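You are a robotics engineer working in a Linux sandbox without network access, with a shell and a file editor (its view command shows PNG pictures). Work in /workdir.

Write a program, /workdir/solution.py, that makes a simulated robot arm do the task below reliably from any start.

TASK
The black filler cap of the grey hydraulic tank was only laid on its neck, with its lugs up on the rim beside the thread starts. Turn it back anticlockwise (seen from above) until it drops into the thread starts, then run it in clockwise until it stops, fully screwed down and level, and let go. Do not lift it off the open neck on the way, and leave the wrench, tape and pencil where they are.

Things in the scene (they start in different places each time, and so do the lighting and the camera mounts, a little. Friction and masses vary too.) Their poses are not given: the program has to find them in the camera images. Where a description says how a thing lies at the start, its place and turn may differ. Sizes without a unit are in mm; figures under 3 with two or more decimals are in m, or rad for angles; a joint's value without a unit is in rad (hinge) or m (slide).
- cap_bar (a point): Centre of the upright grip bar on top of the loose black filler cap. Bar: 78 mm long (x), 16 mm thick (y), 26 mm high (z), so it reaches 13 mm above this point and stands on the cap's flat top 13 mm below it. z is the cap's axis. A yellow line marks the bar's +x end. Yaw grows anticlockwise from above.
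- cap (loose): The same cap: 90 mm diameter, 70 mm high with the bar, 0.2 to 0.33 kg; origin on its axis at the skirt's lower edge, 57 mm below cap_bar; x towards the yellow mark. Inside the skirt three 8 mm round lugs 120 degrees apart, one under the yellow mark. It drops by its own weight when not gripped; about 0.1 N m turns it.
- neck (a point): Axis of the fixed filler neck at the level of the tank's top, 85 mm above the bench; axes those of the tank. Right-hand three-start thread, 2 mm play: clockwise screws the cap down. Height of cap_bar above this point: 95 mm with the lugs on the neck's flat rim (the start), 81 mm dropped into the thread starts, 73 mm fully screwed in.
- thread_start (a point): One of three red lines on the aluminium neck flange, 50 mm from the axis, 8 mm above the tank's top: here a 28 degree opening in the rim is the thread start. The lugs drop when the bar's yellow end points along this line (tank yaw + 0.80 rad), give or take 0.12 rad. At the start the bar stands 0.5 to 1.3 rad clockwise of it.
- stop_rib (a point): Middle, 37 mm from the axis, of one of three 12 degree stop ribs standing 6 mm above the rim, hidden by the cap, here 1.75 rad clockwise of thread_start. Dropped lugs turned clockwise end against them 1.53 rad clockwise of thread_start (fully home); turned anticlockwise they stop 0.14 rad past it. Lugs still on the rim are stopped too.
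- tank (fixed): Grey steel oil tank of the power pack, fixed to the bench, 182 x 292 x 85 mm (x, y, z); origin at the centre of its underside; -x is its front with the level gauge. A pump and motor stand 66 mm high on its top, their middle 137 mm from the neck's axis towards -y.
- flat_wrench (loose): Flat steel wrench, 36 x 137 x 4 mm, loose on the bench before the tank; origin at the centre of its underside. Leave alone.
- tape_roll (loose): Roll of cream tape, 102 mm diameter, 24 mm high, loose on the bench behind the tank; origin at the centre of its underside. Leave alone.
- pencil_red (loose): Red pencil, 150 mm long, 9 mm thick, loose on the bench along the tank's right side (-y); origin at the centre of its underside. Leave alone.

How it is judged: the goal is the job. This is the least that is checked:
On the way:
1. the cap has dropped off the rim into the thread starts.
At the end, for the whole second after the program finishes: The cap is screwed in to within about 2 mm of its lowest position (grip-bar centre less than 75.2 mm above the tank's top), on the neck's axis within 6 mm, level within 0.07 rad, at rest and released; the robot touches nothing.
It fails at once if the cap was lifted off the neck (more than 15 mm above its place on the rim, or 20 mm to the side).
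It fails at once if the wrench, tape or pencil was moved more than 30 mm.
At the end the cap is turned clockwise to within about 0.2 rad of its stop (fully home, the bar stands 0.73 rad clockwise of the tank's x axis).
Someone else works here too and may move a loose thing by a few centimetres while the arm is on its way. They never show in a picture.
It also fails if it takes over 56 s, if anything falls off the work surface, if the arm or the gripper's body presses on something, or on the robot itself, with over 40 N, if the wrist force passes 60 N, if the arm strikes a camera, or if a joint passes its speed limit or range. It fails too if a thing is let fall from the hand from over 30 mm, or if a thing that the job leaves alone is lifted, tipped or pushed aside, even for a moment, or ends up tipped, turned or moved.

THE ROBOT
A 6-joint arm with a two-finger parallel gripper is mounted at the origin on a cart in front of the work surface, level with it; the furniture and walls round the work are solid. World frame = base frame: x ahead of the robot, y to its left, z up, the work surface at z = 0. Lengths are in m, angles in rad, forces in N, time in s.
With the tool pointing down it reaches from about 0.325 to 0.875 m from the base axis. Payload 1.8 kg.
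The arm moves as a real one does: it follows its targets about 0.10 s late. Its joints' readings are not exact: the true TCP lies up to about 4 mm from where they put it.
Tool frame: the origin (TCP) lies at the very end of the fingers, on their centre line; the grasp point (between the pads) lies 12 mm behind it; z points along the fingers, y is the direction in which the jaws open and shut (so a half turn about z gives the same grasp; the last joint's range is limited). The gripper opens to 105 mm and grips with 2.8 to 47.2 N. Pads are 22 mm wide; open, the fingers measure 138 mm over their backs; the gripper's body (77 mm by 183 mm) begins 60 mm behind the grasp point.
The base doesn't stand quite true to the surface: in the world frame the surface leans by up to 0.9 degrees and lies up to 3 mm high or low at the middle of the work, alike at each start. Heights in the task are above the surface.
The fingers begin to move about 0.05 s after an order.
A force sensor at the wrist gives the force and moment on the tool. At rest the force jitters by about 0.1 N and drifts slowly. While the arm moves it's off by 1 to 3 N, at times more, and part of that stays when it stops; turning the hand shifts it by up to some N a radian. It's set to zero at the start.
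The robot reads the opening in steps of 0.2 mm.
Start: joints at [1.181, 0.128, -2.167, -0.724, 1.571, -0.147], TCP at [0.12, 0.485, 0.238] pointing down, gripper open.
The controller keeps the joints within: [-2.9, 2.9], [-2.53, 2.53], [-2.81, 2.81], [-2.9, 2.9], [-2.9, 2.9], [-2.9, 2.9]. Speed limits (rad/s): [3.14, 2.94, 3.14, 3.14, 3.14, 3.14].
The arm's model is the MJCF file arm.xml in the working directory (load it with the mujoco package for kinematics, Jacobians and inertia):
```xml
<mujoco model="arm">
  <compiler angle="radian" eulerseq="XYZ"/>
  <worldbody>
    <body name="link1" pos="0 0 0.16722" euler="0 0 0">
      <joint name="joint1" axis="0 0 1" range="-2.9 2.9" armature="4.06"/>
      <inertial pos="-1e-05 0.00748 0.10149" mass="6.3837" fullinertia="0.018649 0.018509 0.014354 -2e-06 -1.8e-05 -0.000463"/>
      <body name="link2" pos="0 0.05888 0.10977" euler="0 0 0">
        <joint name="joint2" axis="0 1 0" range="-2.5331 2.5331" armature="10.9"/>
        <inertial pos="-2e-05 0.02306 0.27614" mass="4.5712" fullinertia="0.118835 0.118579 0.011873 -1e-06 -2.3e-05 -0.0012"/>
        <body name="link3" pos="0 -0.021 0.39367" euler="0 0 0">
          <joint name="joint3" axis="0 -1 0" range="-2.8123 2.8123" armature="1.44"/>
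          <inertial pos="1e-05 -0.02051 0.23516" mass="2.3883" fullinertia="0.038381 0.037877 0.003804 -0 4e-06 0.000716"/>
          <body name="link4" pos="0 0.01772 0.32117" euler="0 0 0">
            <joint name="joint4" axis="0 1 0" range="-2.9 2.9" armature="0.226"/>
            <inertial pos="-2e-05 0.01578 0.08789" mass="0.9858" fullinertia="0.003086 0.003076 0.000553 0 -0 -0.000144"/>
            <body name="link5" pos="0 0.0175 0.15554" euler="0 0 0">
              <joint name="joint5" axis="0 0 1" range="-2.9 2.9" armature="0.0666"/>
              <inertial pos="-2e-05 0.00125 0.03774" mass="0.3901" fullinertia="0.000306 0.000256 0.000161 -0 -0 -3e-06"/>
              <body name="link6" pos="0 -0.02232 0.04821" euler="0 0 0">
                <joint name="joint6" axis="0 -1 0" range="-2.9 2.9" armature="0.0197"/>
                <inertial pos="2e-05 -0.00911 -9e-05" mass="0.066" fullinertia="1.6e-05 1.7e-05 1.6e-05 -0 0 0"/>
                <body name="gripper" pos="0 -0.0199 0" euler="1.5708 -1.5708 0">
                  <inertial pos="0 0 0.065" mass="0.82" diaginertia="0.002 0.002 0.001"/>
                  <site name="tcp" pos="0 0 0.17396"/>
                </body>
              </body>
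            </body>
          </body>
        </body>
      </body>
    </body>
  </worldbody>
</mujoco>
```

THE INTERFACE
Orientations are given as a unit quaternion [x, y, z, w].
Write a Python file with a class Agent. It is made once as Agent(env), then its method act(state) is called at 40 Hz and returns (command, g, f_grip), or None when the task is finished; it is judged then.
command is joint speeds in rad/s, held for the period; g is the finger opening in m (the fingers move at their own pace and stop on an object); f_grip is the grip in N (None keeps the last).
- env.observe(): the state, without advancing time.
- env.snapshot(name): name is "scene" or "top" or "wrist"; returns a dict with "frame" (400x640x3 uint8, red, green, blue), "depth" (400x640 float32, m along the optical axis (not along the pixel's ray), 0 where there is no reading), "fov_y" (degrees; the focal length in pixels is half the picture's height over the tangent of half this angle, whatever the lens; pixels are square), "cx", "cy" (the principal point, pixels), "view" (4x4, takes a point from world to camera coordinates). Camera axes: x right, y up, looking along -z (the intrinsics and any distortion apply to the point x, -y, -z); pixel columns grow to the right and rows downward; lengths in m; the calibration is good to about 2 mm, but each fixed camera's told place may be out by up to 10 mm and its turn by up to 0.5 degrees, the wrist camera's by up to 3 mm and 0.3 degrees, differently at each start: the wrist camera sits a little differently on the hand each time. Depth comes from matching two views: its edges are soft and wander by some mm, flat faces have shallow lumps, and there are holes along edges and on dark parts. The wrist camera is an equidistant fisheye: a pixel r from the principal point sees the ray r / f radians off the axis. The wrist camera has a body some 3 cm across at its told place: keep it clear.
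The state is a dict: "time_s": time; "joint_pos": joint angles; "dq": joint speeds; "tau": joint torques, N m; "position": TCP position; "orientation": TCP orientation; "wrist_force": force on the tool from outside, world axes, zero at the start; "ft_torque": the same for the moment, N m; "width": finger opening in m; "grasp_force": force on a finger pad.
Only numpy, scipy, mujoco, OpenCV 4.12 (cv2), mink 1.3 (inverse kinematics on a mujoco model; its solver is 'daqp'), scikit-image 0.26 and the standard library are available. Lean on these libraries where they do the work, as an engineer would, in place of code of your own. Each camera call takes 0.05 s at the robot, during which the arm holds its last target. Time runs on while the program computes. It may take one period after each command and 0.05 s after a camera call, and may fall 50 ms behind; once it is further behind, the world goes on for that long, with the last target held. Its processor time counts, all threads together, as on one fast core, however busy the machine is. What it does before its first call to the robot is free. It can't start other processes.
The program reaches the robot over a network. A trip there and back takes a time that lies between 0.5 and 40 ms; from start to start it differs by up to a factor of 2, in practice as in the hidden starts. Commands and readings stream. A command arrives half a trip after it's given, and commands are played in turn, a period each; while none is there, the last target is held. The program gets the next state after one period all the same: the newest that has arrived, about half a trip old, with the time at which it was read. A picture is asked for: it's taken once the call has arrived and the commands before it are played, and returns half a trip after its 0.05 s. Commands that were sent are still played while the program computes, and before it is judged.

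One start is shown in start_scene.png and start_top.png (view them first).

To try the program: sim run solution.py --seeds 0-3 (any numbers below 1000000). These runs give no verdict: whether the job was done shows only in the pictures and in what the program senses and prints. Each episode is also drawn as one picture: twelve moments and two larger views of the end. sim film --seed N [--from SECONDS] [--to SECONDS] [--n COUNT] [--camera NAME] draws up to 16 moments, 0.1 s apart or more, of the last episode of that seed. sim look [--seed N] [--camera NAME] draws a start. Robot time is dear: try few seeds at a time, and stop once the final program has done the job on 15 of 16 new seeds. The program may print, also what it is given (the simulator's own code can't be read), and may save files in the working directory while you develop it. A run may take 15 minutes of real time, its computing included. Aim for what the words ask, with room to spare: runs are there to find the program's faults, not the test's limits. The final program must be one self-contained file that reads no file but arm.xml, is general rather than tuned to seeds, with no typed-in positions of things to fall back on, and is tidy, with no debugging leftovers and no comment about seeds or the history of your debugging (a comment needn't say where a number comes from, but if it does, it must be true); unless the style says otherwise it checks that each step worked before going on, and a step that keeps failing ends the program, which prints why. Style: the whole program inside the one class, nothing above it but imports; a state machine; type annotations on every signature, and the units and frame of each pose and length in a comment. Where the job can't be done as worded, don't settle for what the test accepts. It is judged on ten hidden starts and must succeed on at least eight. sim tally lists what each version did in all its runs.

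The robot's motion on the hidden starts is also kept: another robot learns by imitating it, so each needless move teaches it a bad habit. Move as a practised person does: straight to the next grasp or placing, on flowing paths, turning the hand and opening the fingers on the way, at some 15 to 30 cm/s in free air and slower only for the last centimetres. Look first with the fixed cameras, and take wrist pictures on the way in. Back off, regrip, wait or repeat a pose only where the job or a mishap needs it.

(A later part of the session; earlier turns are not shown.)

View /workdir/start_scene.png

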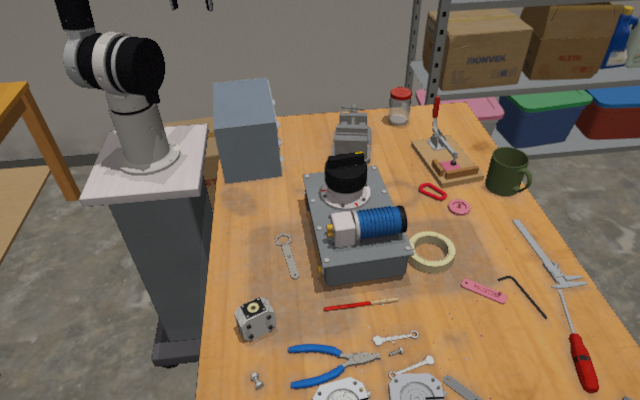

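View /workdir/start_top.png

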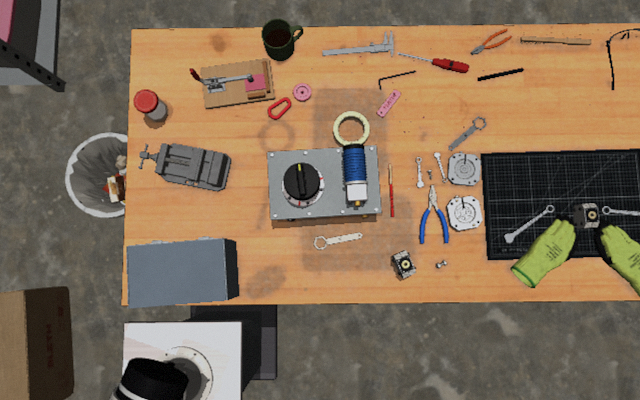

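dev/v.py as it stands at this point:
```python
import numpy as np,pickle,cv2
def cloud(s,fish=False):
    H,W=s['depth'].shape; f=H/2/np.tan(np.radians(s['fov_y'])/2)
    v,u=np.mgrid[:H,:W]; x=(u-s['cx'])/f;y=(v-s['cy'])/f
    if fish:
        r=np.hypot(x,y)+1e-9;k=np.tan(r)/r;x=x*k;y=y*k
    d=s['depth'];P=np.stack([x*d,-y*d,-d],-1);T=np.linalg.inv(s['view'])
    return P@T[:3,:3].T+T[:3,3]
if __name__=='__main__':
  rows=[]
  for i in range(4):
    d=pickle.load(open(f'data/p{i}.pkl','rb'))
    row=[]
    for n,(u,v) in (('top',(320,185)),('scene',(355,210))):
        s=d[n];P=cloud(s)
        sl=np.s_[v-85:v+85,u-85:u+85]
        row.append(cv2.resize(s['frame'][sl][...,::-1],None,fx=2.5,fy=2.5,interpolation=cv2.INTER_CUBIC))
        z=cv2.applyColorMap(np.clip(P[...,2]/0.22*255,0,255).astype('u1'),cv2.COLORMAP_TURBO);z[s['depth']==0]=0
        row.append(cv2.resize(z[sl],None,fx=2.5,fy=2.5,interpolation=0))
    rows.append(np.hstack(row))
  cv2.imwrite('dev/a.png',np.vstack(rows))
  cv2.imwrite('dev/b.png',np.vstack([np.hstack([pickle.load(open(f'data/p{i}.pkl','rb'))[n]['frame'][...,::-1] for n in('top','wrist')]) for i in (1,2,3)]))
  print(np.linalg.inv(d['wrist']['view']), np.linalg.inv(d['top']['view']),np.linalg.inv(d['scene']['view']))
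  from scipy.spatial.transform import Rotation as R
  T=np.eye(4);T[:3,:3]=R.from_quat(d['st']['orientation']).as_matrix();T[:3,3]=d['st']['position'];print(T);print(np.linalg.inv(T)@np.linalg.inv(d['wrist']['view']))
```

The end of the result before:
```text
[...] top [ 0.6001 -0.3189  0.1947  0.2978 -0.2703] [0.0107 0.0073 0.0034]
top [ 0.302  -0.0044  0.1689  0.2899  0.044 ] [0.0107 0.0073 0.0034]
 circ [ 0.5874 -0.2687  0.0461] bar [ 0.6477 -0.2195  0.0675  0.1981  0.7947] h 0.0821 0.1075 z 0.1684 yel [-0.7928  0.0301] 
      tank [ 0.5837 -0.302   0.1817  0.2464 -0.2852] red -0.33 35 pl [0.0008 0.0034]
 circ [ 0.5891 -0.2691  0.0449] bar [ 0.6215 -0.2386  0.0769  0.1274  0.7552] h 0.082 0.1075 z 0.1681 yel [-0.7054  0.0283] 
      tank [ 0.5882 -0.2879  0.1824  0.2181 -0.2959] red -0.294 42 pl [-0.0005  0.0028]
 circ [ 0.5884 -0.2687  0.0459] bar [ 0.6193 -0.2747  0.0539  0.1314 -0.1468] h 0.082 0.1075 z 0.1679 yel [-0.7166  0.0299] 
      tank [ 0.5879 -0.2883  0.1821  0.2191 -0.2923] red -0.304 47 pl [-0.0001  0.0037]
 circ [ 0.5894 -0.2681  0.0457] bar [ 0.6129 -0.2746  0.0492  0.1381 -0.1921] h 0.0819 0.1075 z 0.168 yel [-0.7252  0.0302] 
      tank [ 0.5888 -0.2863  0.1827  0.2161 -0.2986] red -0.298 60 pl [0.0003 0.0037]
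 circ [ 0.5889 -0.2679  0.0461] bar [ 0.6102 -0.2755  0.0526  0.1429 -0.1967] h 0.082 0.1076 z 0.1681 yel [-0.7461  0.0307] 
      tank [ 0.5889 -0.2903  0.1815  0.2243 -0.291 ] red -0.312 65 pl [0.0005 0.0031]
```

```bash
cd /workdir; cat > dev/v5.py <<'E'
import sys,time;sys.path.insert(0,'dev')
from v import *
from scipy.spatial.transform import Rotation as R
np.set_printoptions(precision=1,suppress=True,linewidth=200)
ims=[]
def f(s,st,n):
    P=cloud(s,True);D=s['depth'];k=np.ones((3,3),'u1')
    ok=(D>0)&(cv2.dilate(D,k)-cv2.erode(np.where(D>0,D,9).astype('f4'),k)<.004)
    Q=(P[ok]-st['position'])@R.from_quat(st['orientation']).as_matrix()*1e3
    Q=Q[(abs(Q[:,0])<30)&(Q[:,2]<8)&(Q[:,2]>-40)&(abs(Q[:,1])<90)]
    im=np.zeros((300,900,3),'u1')
    for q in Q:
        im[int((q[2]+40)*3),int((q[1]+90)*5)]=(255,255,255); 
        if q[2]>-20:im[int(225+q[0]*2.4),int((q[1]+90)*5)]=(0,255,255)
    ims.append(im)
    T=Q[Q[:,2]>-20];out=[]
    for sg in(1,-1):
        t=T[T[:,1]*sg>0];pad=t[abs(t[:,0])<7]; fr=t[t[:,0]>np.percentile(t[:,0],95)-2.5]
        out.append([np.median(pad[:,1]),np.median(fr[:,0]),np.percentile(t[:,2],99)])
    out=np.array(out);print(n,out.ravel(),out.mean(0))
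for i in range(4):
    d=pickle.load(open(f'data/p{i}.pkl','rb'));f(d['wrist'],d['st'],f'p{i}')
for i in range(4):
    d=pickle.load(open(f'data/w{i}.pkl','rb'));f(d['pics'][-1][0],d['pics'][-1][1],f'w{i}')
cv2.imwrite('dev/a.png',np.hstack([np.vstack(ims[:4]),np.vstack(ims[4:])]))
E
python dev/v5.py
```

View /workdir/dev/a.png

```text
p0 [ 54.2  11.1  -5.7 -55.6  11.1  -5.7] [-0.7 11.1 -5.7]
p1 [ 54.9   8.6  -3.7 -56.3   8.4  -4.3] [-0.7  8.5 -4. ]
p2 [ 52.1   9.7  -5.7 -57.8   9.7  -5.9] [-2.9  9.7 -5.8]
p3 [ 55.5   9.3  -5.8 -55.9   9.5  -6.1] [-0.2  9.4 -6. ]
w0 [ 28.4  11.1  -5.6 -29.8  11.4  -5.8] [-0.7 11.2 -5.7]
w1 [ 26.2   9.6  -5.3 -32.4   9.6  -5. ] [-3.1  9.6 -5.1]
w2 [ 28.3  11.2  -2.8 -29.8  11.   -2.3] [-0.7 11.1 -2.6]
w3 [ 29.7   8.3  -3.6 -29.3   8.7  -4.3] [ 0.2  8.5 -3.9]
```

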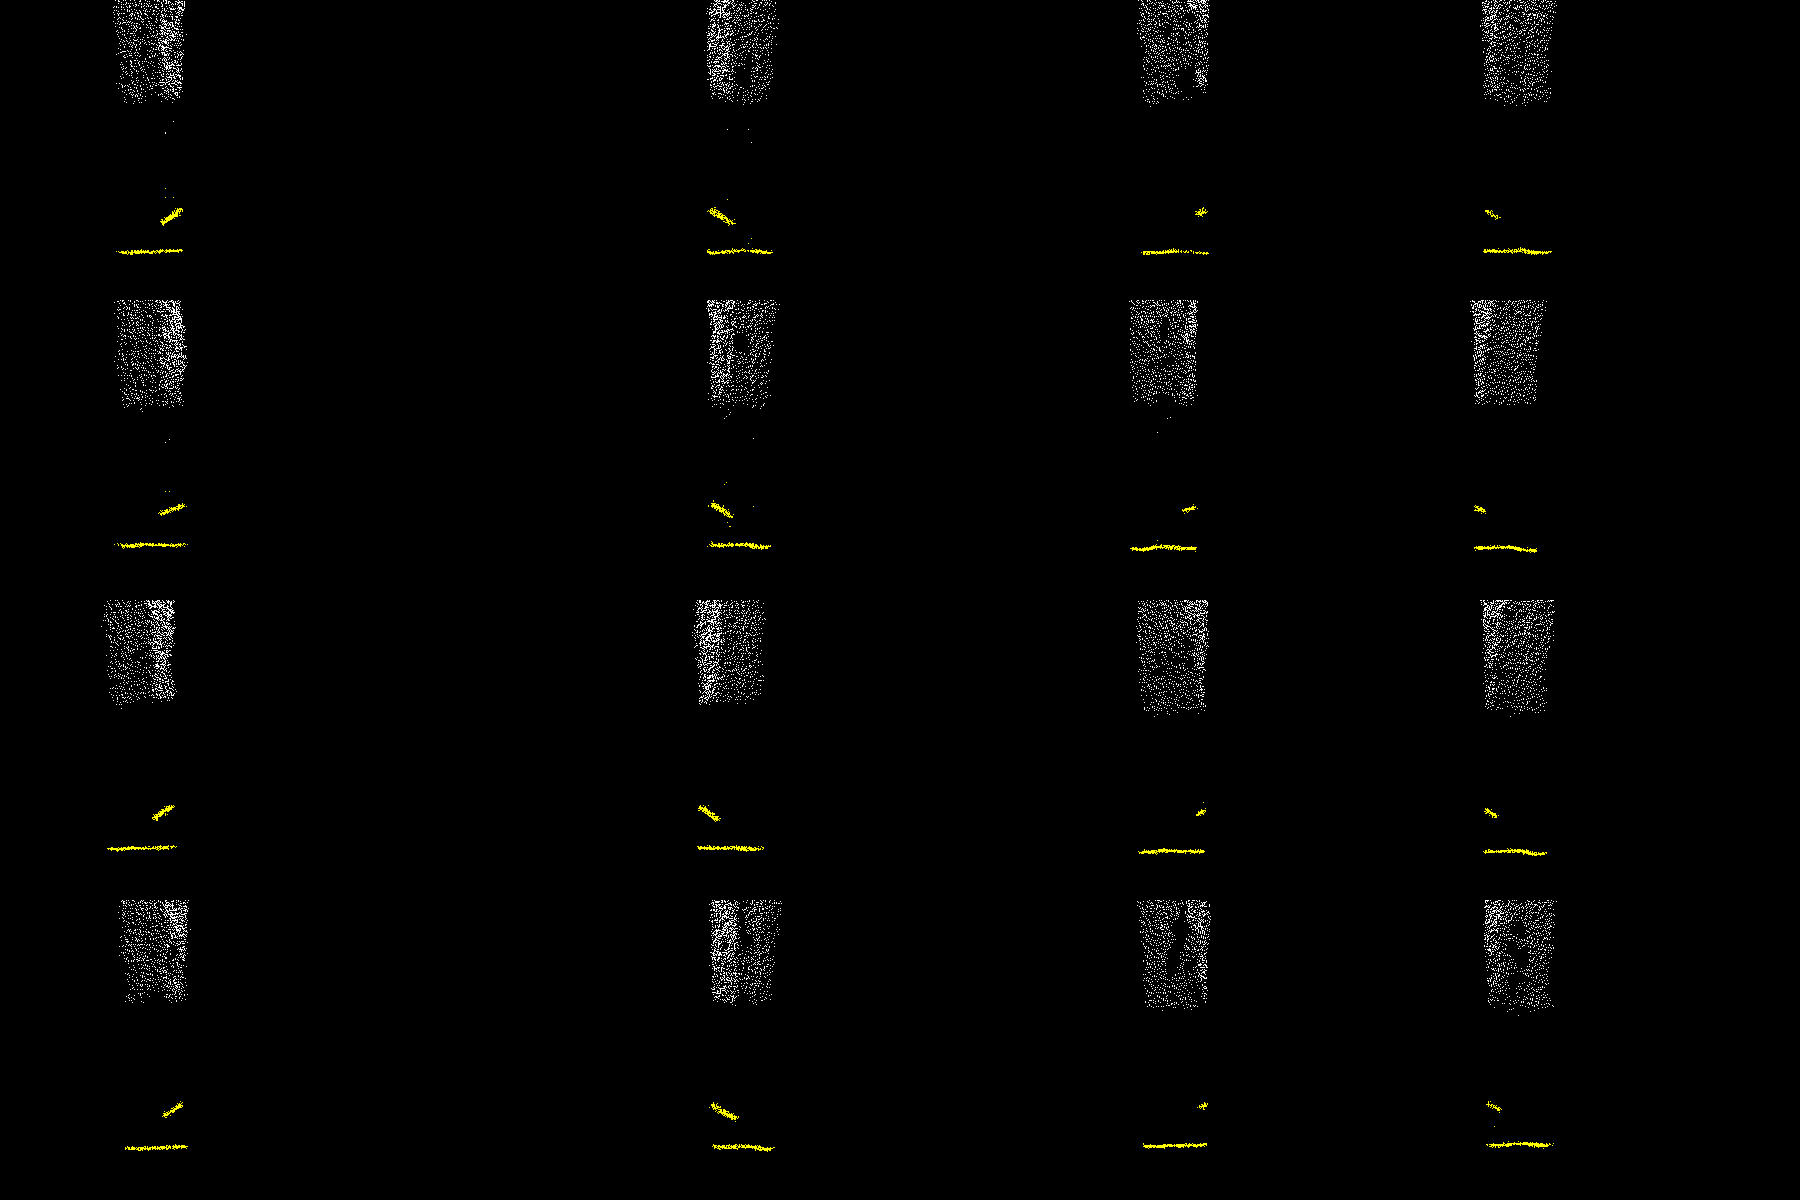

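```bash
cd /workdir; cat > solution.py <<'E'
import cv2
import mink
import mujoco
import numpy as np
from scipy.optimize import least_squares
from scipy.spatial.transform import Rotation


class Agent:
    """Turns the filler cap back until it drops into its thread, then screws it home.

    States: look -> approach -> grasp -> turn_back -> drop -> run_in -> release -> inspect.
    Units are m, rad, N and s. A "pose" is [x, y, z, yaw] of the TCP in the world frame
    (m, m, m, rad), with the fingers pointing down and the tool's x axis along the yaw.
    """

    DT = 0.025  # s, control period

    # Lengths in m; heights are along the neck's axis.
    TANK_SIZE = (0.182, 0.292)  # tank frame x, y
    TANK_HEIGHT = 0.085  # above the bench
    CAP_RADIUS = 0.045
    BAR_THICKNESS = 0.016
    BAR_HEIGHT = 0.026  # above the cap's flat top
    ON_RIM, DROPPED, HOME = 0.082, 0.068, 0.060  # cap's flat top above the tank's top
    PAD_HALF_WIDTH = 0.011  # tool frame x
    TIP_GAP = 0.005  # finger tips above the cap's flat top when gripping
    HOVER = 0.085  # travelling height above the grasp
    RETREAT = 0.055  # rise after letting go

    # Yaw of the bar's yellow end in the tank frame, rad.
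    START_YAW, HOME_YAW = 0.80, -0.73

    # Finger openings in m, grips in N.
    LOOK_OPENING, NEAR_OPENING = 0.060, 0.036
    LIGHT_GRIP, FIRM_GRIP = 6.0, 30.0

    TRAVEL_SPEED = 0.28  # m/s
    DROP_SPEED = 0.025  # m/s
    TURN_SPEED, CREEP_SPEED = 0.9, 0.2  # rad/s
    TURN_ACCEL = 3.0  # rad/s^2
    PRESS = 4.0  # N, down on the cap while turning it
    SIDE_GAIN, AXIAL_GAIN = 0.0005, 0.0003  # m/s that the hand yields per N
    STOP_TORQUE = 0.35  # N m about the neck's axis
    MAX_FORCE = 35.0  # N at the wrist
    MAX_TRIES = 3

    def __init__(self, env: object) -> None:
        self.env = env
        model = mujoco.MjModel.from_xml_path("arm.xml")
        self.arm = mink.Configuration(model)  # follows the commanded joint angles
        self.tcp_task = mink.FrameTask("tcp", "site", position_cost=1.0, orientation_cost=1.0)
        self.limits = [
            mink.ConfigurationLimit(model),
            mink.VelocityLimit(model, {f"joint{i}": 1.8 for i in range(1, 7)}),
        ]
        self.state = "look"
        self.clock = 0.0  # s of commanded motion in this state
        self.attempts = 0
        self.bad_pictures = 0
        self.opening, self.grip = self.LOOK_OPENING, self.LIGHT_GRIP  # m, N
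        self.target = np.zeros(4)  # commanded pose
        self.pose = np.zeros(4)  # measured pose
        self.entry = np.zeros(4)  # commanded pose on entering this state
        self.goal = np.zeros(4)  # pose that grips the bar
        self.rough_goal = np.zeros(4)  # the same, as known when the approach began
        self.refined_at = None  # s on the approach's clock, when the wrist camera saw the cap
        self.tank_yaw = 0.0  # rad, world frame
        self.cap_height = self.ON_RIM  # m, cap's flat top above the tank's top when last seen
        self.turn_rate = 0.0  # rad/s about world z
        self.tare = np.zeros(4)  # the wrench that is read without contact
        self.wrench = np.zeros(4)  # world frame force (N) and moment about z (N m), less tare
        self.wrist_rays = np.zeros(0)  # camera frame, at unit depth
        self.wrist_error = np.zeros(3)  # m, camera frame: seen minus true place of the fingers

    # ---------------------------------------------------------------- state machine

    def act(self, state: dict) -> tuple[np.ndarray, float, float] | None:
        axes = Rotation.from_quat(state["orientation"]).as_matrix()
        yaw = self.nearest(np.arctan2(axes[1, 0], axes[0, 0]), self.target[3])
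        self.pose = np.append(state["position"], yaw)
        reading = np.append(state["wrist_force"], state["ft_torque"][2])
        self.wrench += 0.5 * (reading - self.tare - self.wrench)
        if np.linalg.norm(self.wrench[:3]) > self.MAX_FORCE and self.state != "release":
            self.abandon(f"the wrist force passed {self.MAX_FORCE:.0f} N")

        self.clock += self.DT
        getattr(self, self.state)(state)
        if self.state == "done":
            return None
        return self.joint_speeds(), self.opening, self.grip

    def enter(self, name: str) -> None:
        self.state, self.clock, self.entry = name, 0.0, self.target.copy()

    def abandon(self, why: str) -> None:
        """Lets go and backs off; the inspection then decides whether to try again."""
        print(f"{self.state} failed: {why}")
        self.enter("release")

    def finish(self, message: str) -> None:
        print(message)
        self.enter("done")

    def bad_picture(self, why: str) -> None:
        self.bad_pictures += 1
        if self.bad_pictures >= 2 * self.MAX_TRIES:
            self.finish(f"Giving up in {self.state}: {why}")

    def begin_approach(self) -> None:
        self.attempts += 1
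        self.rough_goal, self.refined_at = self.goal.copy(), None
        self.opening, self.grip = self.LOOK_OPENING, self.LIGHT_GRIP
        self.enter("approach")

    def look(self, state: dict) -> None:
        """Finds the tank and cap from above and calibrates the wrist camera, at rest."""
        self.arm.update(state["joint_pos"])
        self.target = self.pose.copy()
        try:
            self.calibrate_wrist(self.env.snapshot("wrist"), state)
            self.survey(self.env.snapshot("top"))
        except LookupError as error:
            self.bad_picture(str(error))
        else:
            self.begin_approach()

    def approach(self, state: dict) -> None:
        """Swings round the base and down on to the bar, with one wrist picture on the way."""
        ramp, lead, descent, blend = 0.8, 0.5, 1.25, 0.6  # s
        start = self.to_polar(self.entry)
        span = self.to_polar(self.rough_goal) - start
        length = np.hypot(span[0], span[1] * (start[0] + span[0] / 2))  # m along the arc
        cruise = max(length / self.TRAVEL_SPEED, ramp)  # s
        descent_from = cruise + ramp - lead  # s

        if self.refined_at is None and self.clock >= descent_from:
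            try:
                self.measure_cap(self.env.snapshot("wrist"))
                self.refined_at = self.clock
                self.opening = self.NEAR_OPENING
            except LookupError as error:
                self.bad_picture(str(error))

        done = (self.ramp_integral(self.clock, ramp)
                - self.ramp_integral(self.clock - cruise, ramp)) / cruise
        self.target = self.from_polar(start + done * (span + [0, 0, self.HOVER, 0]))
        if self.refined_at is not None:
            since = self.clock - self.refined_at
            self.target += self.ease(since / blend) * (self.goal - self.rough_goal)
            self.target[2] -= self.ease(since / descent) * self.HOVER
            if since > descent and np.linalg.norm((self.pose - self.goal)[:3]) < 0.002:
                self.opening = 0.0
                self.enter("grasp")
            elif since > descent + 1.0:
                self.abandon("the hand did not reach the bar")

    def grasp(self, state: dict) -> None:
        """Closes lightly, lets the hand centre itself on the bar, then grips firmly."""
        if state["width"] > self.BAR_THICKNESS + 0.010:
            self.tare += 0.5 * self.wrench
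            self.wrench *= 0.5
        else:
            self.comply(0.0)
        on_bar = abs(state["width"] - self.BAR_THICKNESS) < 0.003
        if on_bar and state["grasp_force"] > 0.5 * self.LIGHT_GRIP:
            self.grip = self.FIRM_GRIP
        if on_bar and state["grasp_force"] > 0.6 * self.FIRM_GRIP:
            self.turn_rate = 0.0
            on_rim = self.cap_height > self.DROPPED + 0.003
            self.enter("turn_back" if on_rim else "run_in")
        elif self.clock > 2.0:
            self.abandon(f"the bar is not in the fingers (opening {state['width']:.4f} m)")

    def turn_back(self, state: dict) -> None:
        """Turns anticlockwise, pressing lightly, until the lugs are over the thread starts."""
        left = self.tank_yaw + self.START_YAW - self.target[3]  # rad
        self.turn(self.braking_rate(left))
        self.comply(self.PRESS)
        if abs(left) < 0.02:
            self.enter("drop")
        elif self.wrench[3] < -2 * self.STOP_TORQUE or self.clock > 5.0:
            self.abandon("the cap does not turn back")

    def drop(self, state: dict) -> None:
        """Follows the cap down into the thread starts until it bears there."""
        self.turn(self.braking_rate(self.tank_yaw + self.START_YAW - self.target[3]))
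        self.comply(self.PRESS)
        left = self.height_of(self.target) - self.DROPPED  # m
        if self.wrench[2] < self.PRESS:
            self.target[2] -= np.clip(5.0 * left, 0.003, self.DROP_SPEED) * self.DT
        if self.height_of(self.pose) < self.DROPPED + 0.002 and self.wrench[2] > self.PRESS:
            self.enter("run_in")
        elif self.clock > 4.0:
            self.abandon("the cap did not drop into the thread starts")

    def run_in(self, state: dict) -> None:
        """Turns clockwise, sinking with the thread, until the stop is felt."""
        left = self.pose[3] - self.tank_yaw - self.HOME_YAW  # rad
        self.turn(min(self.braking_rate(0.15 - left), -self.CREEP_SPEED))
        pitch = (self.DROPPED - self.HOME) / (self.START_YAW - self.HOME_YAW)  # m/rad
        self.target[2] += pitch * self.turn_rate * self.DT
        self.comply(self.PRESS)
        if left < 0.12 and self.wrench[3] > self.STOP_TORQUE:
            self.enter("release")
        elif self.wrench[3] > 2 * self.STOP_TORQUE:
            self.abandon(f"the cap jammed {left:.2f} rad short of home")
        elif left < -0.25 or self.clock > 6.0:
            self.abandon("no stop was felt")

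    def release(self, state: dict) -> None:
        """Opens the fingers and rises clear of the bar."""
        wait, rise = 0.2, 0.7  # s
        self.opening = self.LOOK_OPENING
        self.target[2] = self.entry[2] + self.RETREAT * self.ease((self.clock - wait) / rise)
        if self.clock > wait + rise:
            self.enter("inspect")

    def inspect(self, state: dict) -> None:
        """Measures the released cap, and ends or goes for it again."""
        try:
            self.measure_cap(self.env.snapshot("wrist"))
        except LookupError as error:
            self.bad_picture(str(error))
            return
        high = self.cap_height - self.HOME  # m
        short = self.goal[3] - self.tank_yaw - self.HOME_YAW  # rad
        found = f"{1000 * high:+.1f} mm and {short:+.2f} rad from home"
        if abs(high) < 0.0015 and abs(short) < 0.12:
            self.finish(f"The cap is screwed down: {found}")
        elif self.attempts < self.MAX_TRIES:
            print(f"Trying again: the cap is {found}")
            self.begin_approach()
        else:
            self.finish(f"Giving up after {self.attempts} tries: the cap is {found}")

    # ---------------------------------------------------------------- motion

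    def joint_speeds(self) -> np.ndarray:
        """Joint speeds (rad/s) that bring the commanded arm to the target pose."""
        down = mink.SO3.from_z_radians(self.target[3]) @ mink.SO3.from_x_radians(np.pi)
        self.tcp_task.set_target(mink.SE3.from_rotation_and_translation(down, self.target[:3]))
        speeds = mink.solve_ik(self.arm, [self.tcp_task], self.DT, "daqp", damping=1e-6,
                               limits=self.limits)
        self.arm.integrate_inplace(speeds, self.DT)
        return speeds

    def comply(self, press: float) -> None:
        """Yields to sideways force and keeps a downward force of `press` N."""
        self.target[:2] += self.SIDE_GAIN * self.wrench[:2] * self.DT
        self.target[2] += self.AXIAL_GAIN * (self.wrench[2] - press) * self.DT

    def turn(self, rate: float) -> None:
        """Turns the hand about world z, accelerating towards `rate` rad/s."""
        step = self.TURN_ACCEL * self.DT
        self.turn_rate += np.clip(rate - self.turn_rate, -step, step)
        self.target[3] += self.turn_rate * self.DT

    def braking_rate(self, angle: float) -> float:
        """Turning speed (rad/s) that comes to rest `angle` rad further on."""
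        size = abs(angle)
        return np.sign(angle) * min(self.TURN_SPEED, np.sqrt(self.TURN_ACCEL * size), 12 * size)

    def height_of(self, pose: np.ndarray) -> float:
        """Height (m) of the gripped cap's flat top above the tank's top, at this pose."""
        return self.cap_height + pose[2] - self.goal[2]

    @staticmethod
    def ease(share: float) -> float:
        share = np.clip(share, 0.0, 1.0)
        return share * share * (3 - 2 * share)

    @staticmethod
    def ramp_integral(time: float, ramp: float) -> float:
        """Integral (s) up to `time` of a speed that eases from 0 to 1 in `ramp` s."""
        share = np.clip(time / ramp, 0.0, 1.0)
        return ramp * share ** 3 * (1 - share / 2) + max(time - ramp, 0.0)

    @staticmethod
    def nearest(angle: float, reference: float) -> float:
        """The angle (rad), give or take whole turns, that lies nearest the reference."""
        return reference + (angle - reference + np.pi) % (2 * np.pi) - np.pi

    @staticmethod
    def to_polar(pose: np.ndarray) -> np.ndarray:
        """A pose as [radius (m), azimuth (rad), z (m), yaw (rad)] about the base axis."""
        return np.array([np.hypot(pose[0], pose[1]), np.arctan2(pose[1], pose[0]), *pose[2:]])

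    @staticmethod
    def from_polar(polar: np.ndarray) -> np.ndarray:
        return np.array([polar[0] * np.cos(polar[1]), polar[0] * np.sin(polar[1]), *polar[2:]])

    # ---------------------------------------------------------------- vision

    def calibrate_wrist(self, shot: dict, state: dict) -> None:
        """Finds the wrist camera's mounting error from where it sees the two fingers."""
        self.wrist_rays = self.rays(shot, fisheye=True)
        axes = Rotation.from_quat(state["orientation"]).as_matrix()
        seen = self.to_world(shot, self.wrist_rays * shot["depth"][..., None])
        points = (seen[self.smooth(shot["depth"])] - state["position"]) @ axes  # m, tool frame
        x, y, z = points.T
        sides = (abs(x - self.PAD_HALF_WIDTH) < 0.006) & (abs(z + 0.022) < 0.012) & (abs(y) < 0.08)
        fingers = [points[sides & (y > 0)], points[sides & (y < 0)]]
        if min(map(len, fingers)) < 50:
            raise LookupError("the wrist camera does not see both fingers")
        error = [np.mean([np.median(f[:, 0]) for f in fingers]) - self.PAD_HALF_WIDTH,
                 np.mean([np.percentile(f[:, 1], [5, 95]) for f in fingers]), 0.0]  # m, tool frame
        self.wrist_error = shot["view"][:3, :3] @ axes @ error

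    def survey(self, shot: dict) -> None:
        """Sets the tank's yaw and a rough grasp pose from the top camera."""
        rays = self.rays(shot, fisheye=False)
        points = self.to_world(shot, rays * shot["depth"][..., None])  # m, world frame
        valid = shot["depth"] > 0
        height = self.height_over(points, points[valid & (abs(points[..., 2]) < 0.025)][::10])
        top = height - self.TANK_HEIGHT  # m above the tank's top

        for tank in self.blobs(valid & (top > -0.025) & (top < 0.13), 1500):
            centre, size, yaw = self.rectangle(points[tank])
            flat = np.mean(abs(top[tank]) < 0.012)
            if np.allclose(size, self.TANK_SIZE, atol=0.03) and flat > 0.4:
                break
        else:
            raise LookupError("the top camera does not see the tank")

        # The cap and the pump both stand on the tank; the cap is the taller.
        tall = self.blobs(tank & (top > 0.05), 200)
        if not tall:
            raise LookupError("the top camera does not see the cap")
        cap = max(tall, key=lambda blob: np.percentile(top[blob], 75))
        axis = np.array(cv2.minEnclosingCircle(points[cap][:, :2].astype(np.float32))[0])
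        if (axis - centre) @ [-np.sin(yaw), np.cos(yaw)] < 0:  # the neck is on the tank's +y half
            yaw += np.pi
        self.tank_yaw = self.nearest(yaw, 0.0)

        # The yellow line lies on the bar's top, where depth may be missing: use the bar's height.
        bar_z = np.median((points[..., 2] - top)[cap]) + self.ON_RIM + self.BAR_HEIGHT  # m, world
        eye = self.to_world(shot, np.zeros(3))  # m, world frame
        sight = self.to_world(shot, rays) - eye
        offset = (eye + sight * (bar_z - eye[2]) / sight[..., 2:])[..., :2] - axis  # m, world xy
        near = np.linalg.norm(offset, axis=-1) < self.CAP_RADIUS - 0.005
        mark = offset[near][np.argsort(self.yellowness(shot["frame"][near]))[-8:]].mean(axis=0)
        bar_yaw = self.nearest(np.arctan2(mark[1], mark[0]), self.tank_yaw)
        self.goal = np.array([*axis, self.TANK_HEIGHT + self.ON_RIM + self.TIP_GAP, bar_yaw])

    def measure_cap(self, shot: dict) -> None:
        """Sets the grasp pose and the cap's height from a wrist picture."""
        window = np.s_[40:340, 170:470]  # pixels: the view ahead of the fingers
        depth = shot["depth"][window]
        points = self.to_world(shot, self.wrist_rays[window] * depth[..., None] - self.wrist_error)
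        valid = self.smooth(depth)
        radius = np.hypot(points[..., 0] - self.goal[0], points[..., 1] - self.goal[1])  # m
        level = abs(points[..., 2] - self.TANK_HEIGHT) < 0.015
        top = self.height_over(points, points[valid & level & (abs(radius - 0.09) < 0.02)][::4])

        raised = valid & (radius < 0.09) & (top > self.HOME - 0.005) & (top < 0.118)
        caps = self.blobs(raised, 1500)
        if not caps:
            raise LookupError("the wrist camera does not see the cap")
        cap = min(caps, key=lambda blob: radius[blob].mean())
        cap_height = np.median(top[cap])  # m above the tank's top
        disc = points[cap & (abs(top - cap_height) < 0.003)]
        rim = cv2.convexHull(disc[:, :2].astype(np.float32))[:, 0].astype(float)
        circle = least_squares(lambda c: np.linalg.norm(rim - c[:2], axis=1) - c[2],
                               [*rim.mean(axis=0), self.CAP_RADIUS],
                               loss="soft_l1", f_scale=0.0005).x  # m: world x, y and radius

        bar = (valid & (abs(top - cap_height - self.BAR_HEIGHT) < 0.004)
               & (np.hypot(points[..., 0] - circle[0], points[..., 1] - circle[1]) < circle[2]))
        if abs(circle[2] - self.CAP_RADIUS) > 0.004 or bar.sum() < 200:
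            raise LookupError("what the wrist camera sees is not shaped like the cap")
        offset = points[bar][:, :2] - circle[:2]  # m, world xy
        along = np.linalg.eigh(offset.T @ offset)[1][:, 1]
        yellow = np.argsort(self.yellowness(shot["frame"][window][bar]))[-30:]
        along *= np.sign(np.median(offset[yellow] @ along))
        bar_yaw = self.nearest(np.arctan2(along[1], along[0]), self.tank_yaw)
        self.goal = np.array([*circle[:2], np.median(disc[:, 2]) + self.TIP_GAP, bar_yaw])
        self.cap_height = cap_height

    @staticmethod
    def rays(shot: dict, fisheye: bool) -> np.ndarray:
        """Each pixel's ray in the camera frame, scaled to unit depth."""
        rows, columns = np.indices(shot["depth"].shape)
        focal = len(rows) / 2 / np.tan(np.radians(shot["fov_y"]) / 2)  # pixels
        x, y = (columns - shot["cx"]) / focal, (shot["cy"] - rows) / focal
        angle = np.maximum(np.hypot(x, y), 1e-9)
        scale = np.tan(angle) / angle if fisheye else 1.0
        return np.stack([x * scale, y * scale, -np.ones_like(x)], axis=-1)

    @staticmethod
    def to_world(shot: dict, points: np.ndarray) -> np.ndarray:
        """Takes points (m) from the camera frame to the world frame."""
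        return (points - shot["view"][:3, 3]) @ shot["view"][:3, :3]

    @staticmethod
    def smooth(depth: np.ndarray) -> np.ndarray:
        """Pixels that have a reading and do not lie on a step in depth."""
        kernel = np.ones((3, 3), np.uint8)
        step = cv2.dilate(depth, kernel) - cv2.erode(np.where(depth > 0, depth, 99), kernel)  # m
        return (depth > 0) & (step < 0.005)

    @staticmethod
    def height_over(points: np.ndarray, surface: np.ndarray) -> np.ndarray:
        """Heights (m) of points over the plane of the surface points, all in the world frame."""
        if len(surface) < 100:
            raise LookupError("too little level surface is in view")
        for _ in range(4):
            basis = np.column_stack([surface[:, :2], np.ones(len(surface))])
            plane = np.linalg.lstsq(basis, surface[:, 2], rcond=None)[0]
            miss = surface[:, 2] - basis @ plane
            surface = surface[abs(miss) < 2 * miss.std()]
        return points[..., 2] - points[..., :2] @ plane[:2] - plane[2]

    @staticmethod
    def blobs(mask: np.ndarray, min_pixels: int) -> list[np.ndarray]:
        """The larger connected parts of a mask, joined across small holes."""
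        closed = cv2.morphologyEx(mask.astype(np.uint8), cv2.MORPH_CLOSE, np.ones((3, 3), np.uint8))
        count, labels, stats, _ = cv2.connectedComponentsWithStats(closed)
        return [mask & (labels == i) for i in range(1, count)
                if stats[i, cv2.CC_STAT_AREA] >= min_pixels]

    @staticmethod
    def rectangle(points: np.ndarray) -> tuple[np.ndarray, np.ndarray, float]:
        """Outline in world xy: centre (m), short and long side (m), short side's yaw (rad)."""
        centre, sides, degrees = cv2.minAreaRect(points[:, :2].astype(np.float32))
        yaw = np.radians(degrees) + (np.pi / 2 if sides[0] > sides[1] else 0.0)
        return np.array(centre), np.sort(sides), yaw

    @staticmethod
    def yellowness(pixels: np.ndarray) -> np.ndarray:
        return pixels[:, :2].min(axis=1).astype(float) - pixels[:, 2]
E
cat > dev/tail.py <<'E'

import pickle, time, os
Base=Agent
class Env:
    def __init__(s,e): s.e=e;s.pics=[]
    def snapshot(s,n):
        p=s.e.snapshot(n);s.pics.append((n,p));return p
class Agent(Base):
    def __init__(s,env):
        super().__init__(Env(env));s.log=[]
    def act(s,st):
        t0=time.process_time();n=s.state;g=s.goal.copy();r=super().act(st)
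        s.log.append(dict(st=st,state=n,target=s.target.copy(),pose=s.pose.copy(),w=s.wrench.copy(),goal=s.goal.copy(),cpu=time.process_time()-t0,tank=s.tank_yaw,h=s.height_of(s.pose)))
        if n!=s.state or (g!=s.goal).any(): print(f"{st['time_s']:.2f} {n}->{s.state} cpu {s.log[-1]['cpu']:.3f} goal",s.goal.round(4),'pose',s.pose.round(4),f'h {s.height_of(s.pose):.4f} rel {s.pose[3]-s.tank_yaw:.3f}',s.wrench.round(2))
        if r is None:
            f=f'data/r{time.time_ns()//1000%10**10}.pkl';print(f,'tank',round(s.tank_yaw,3),'cal',(1e3*s.wrist_error).round(1))
            pickle.dump(dict(log=s.log,pics=s.env.pics),open(f,'wb'))
        return r
E
cat > dev/off.py <<'E'
import sys,pickle,time,numpy as np;sys.path.insert(0,'.')
np.set_printoptions(precision=4,suppress=True,linewidth=200)
from solution import Agent
for i in range(4):
    d=pickle.load(open(f'data/w{i}.pkl','rb'));a=Agent(None)
    a.calibrate_wrist(*d['pics'][-1][:2]);a.survey(d['top']);g=a.goal.copy();print(a.wrist_error,a.tank_yaw,g)
    for p in d['pics']:
        a.goal=g.copy();t=time.process_time()
        try:a.measure_cap(p[0]);print('   ',a.goal,a.cap_height,time.process_time()-t)
        except LookupError as e:print(e)
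for i in range(4):
    d=pickle.load(open(f'data/p{i}.pkl','rb'));a.calibrate_wrist(d['wrist'],d['st']);a.survey(d['top']);print(a.wrist_error,a.tank_yaw,a.goal)
E
python dev/off.py; python -c "import matplotlib"
```

```text
[-0.0008  0.0002  0.0001] 0.051157506100740324 [ 0.493  -0.3308  0.172  -0.3526]
    [ 0.4901 -0.3208  0.1738 -0.3337] 0.08182675826039076 0.07521949500000003
    [ 0.4901 -0.3221  0.1739 -0.3184] 0.08184285700051648 0.06306375100000006
    [ 0.4902 -0.3225  0.1739 -0.3328] 0.08210586228031293 0.041327369
what the wrist camera sees is not shaped like the cap
what the wrist camera sees is not shaped like the cap
[-0.0031 -0.0011 -0.0004] 0.31007460874755655 [ 0.4918 -0.2588  0.172   0.0563]
    [ 0.4925 -0.2711  0.1735  0.1355] 0.08209045549473289 0.048730107000000134
    [ 0.4928 -0.2726  0.1733  0.1218] 0.08173186160179957 0.047791822999999845
what the wrist camera sees is not shaped like the cap
what the wrist camera sees is not shaped like the cap
what the wrist camera sees is not shaped like the cap
[-0.001   0.0002  0.0001] -0.2974134415826164 [ 0.546  -0.2907  0.172  -0.7674]
what the wrist camera sees is not shaped like the cap
what the wrist camera sees is not shaped like the cap
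what the wrist camera sees is not shaped like the cap
what the wrist camera sees is not shaped like the cap
what the wrist camera sees is not shaped like the cap
[-0.0005 -0.0024 -0.0008] -0.27029833378592016 [ 0.6066 -0.2647  0.172  -0.8855]
what the wrist camera sees is not shaped like the cap
    [ 0.5941 -0.268   0.1731 -0.7468] 0.08251189290914922 0.048347306000000145
what the wrist camera sees is not shaped like the cap
    [ 0.594  -0.2691  0.173  -0.7511] 0.08227706966335539 0.04904372400000012
    [ 0.5945 -0.269   0.1731 -0.743 ] 0.08235141980354488 0.039810264999999845
[-0.001   0.0001  0.    ] 0.04274505459274902 [ 0.4923 -0.3329  0.172  -0.2678]
[-0.0008 -0.0025 -0.0008] -0.2813075754161982 [ 0.6059 -0.2608  0.172  -0.9463]
[-0.003  -0.0012 -0.0004] 0.3020058964348893 [ 0.4918 -0.257   0.172  -0.0197]
[-0.0002 -0.0016 -0.0005] -0.31846679526412913 [ 0.502  -0.3403  0.172  -0.3251]
Traceback (most recent call last):
  File "<string>", line 1, in <module>
    import matplotlib
ModuleNotFoundError: No module named 'matplotlib'
```

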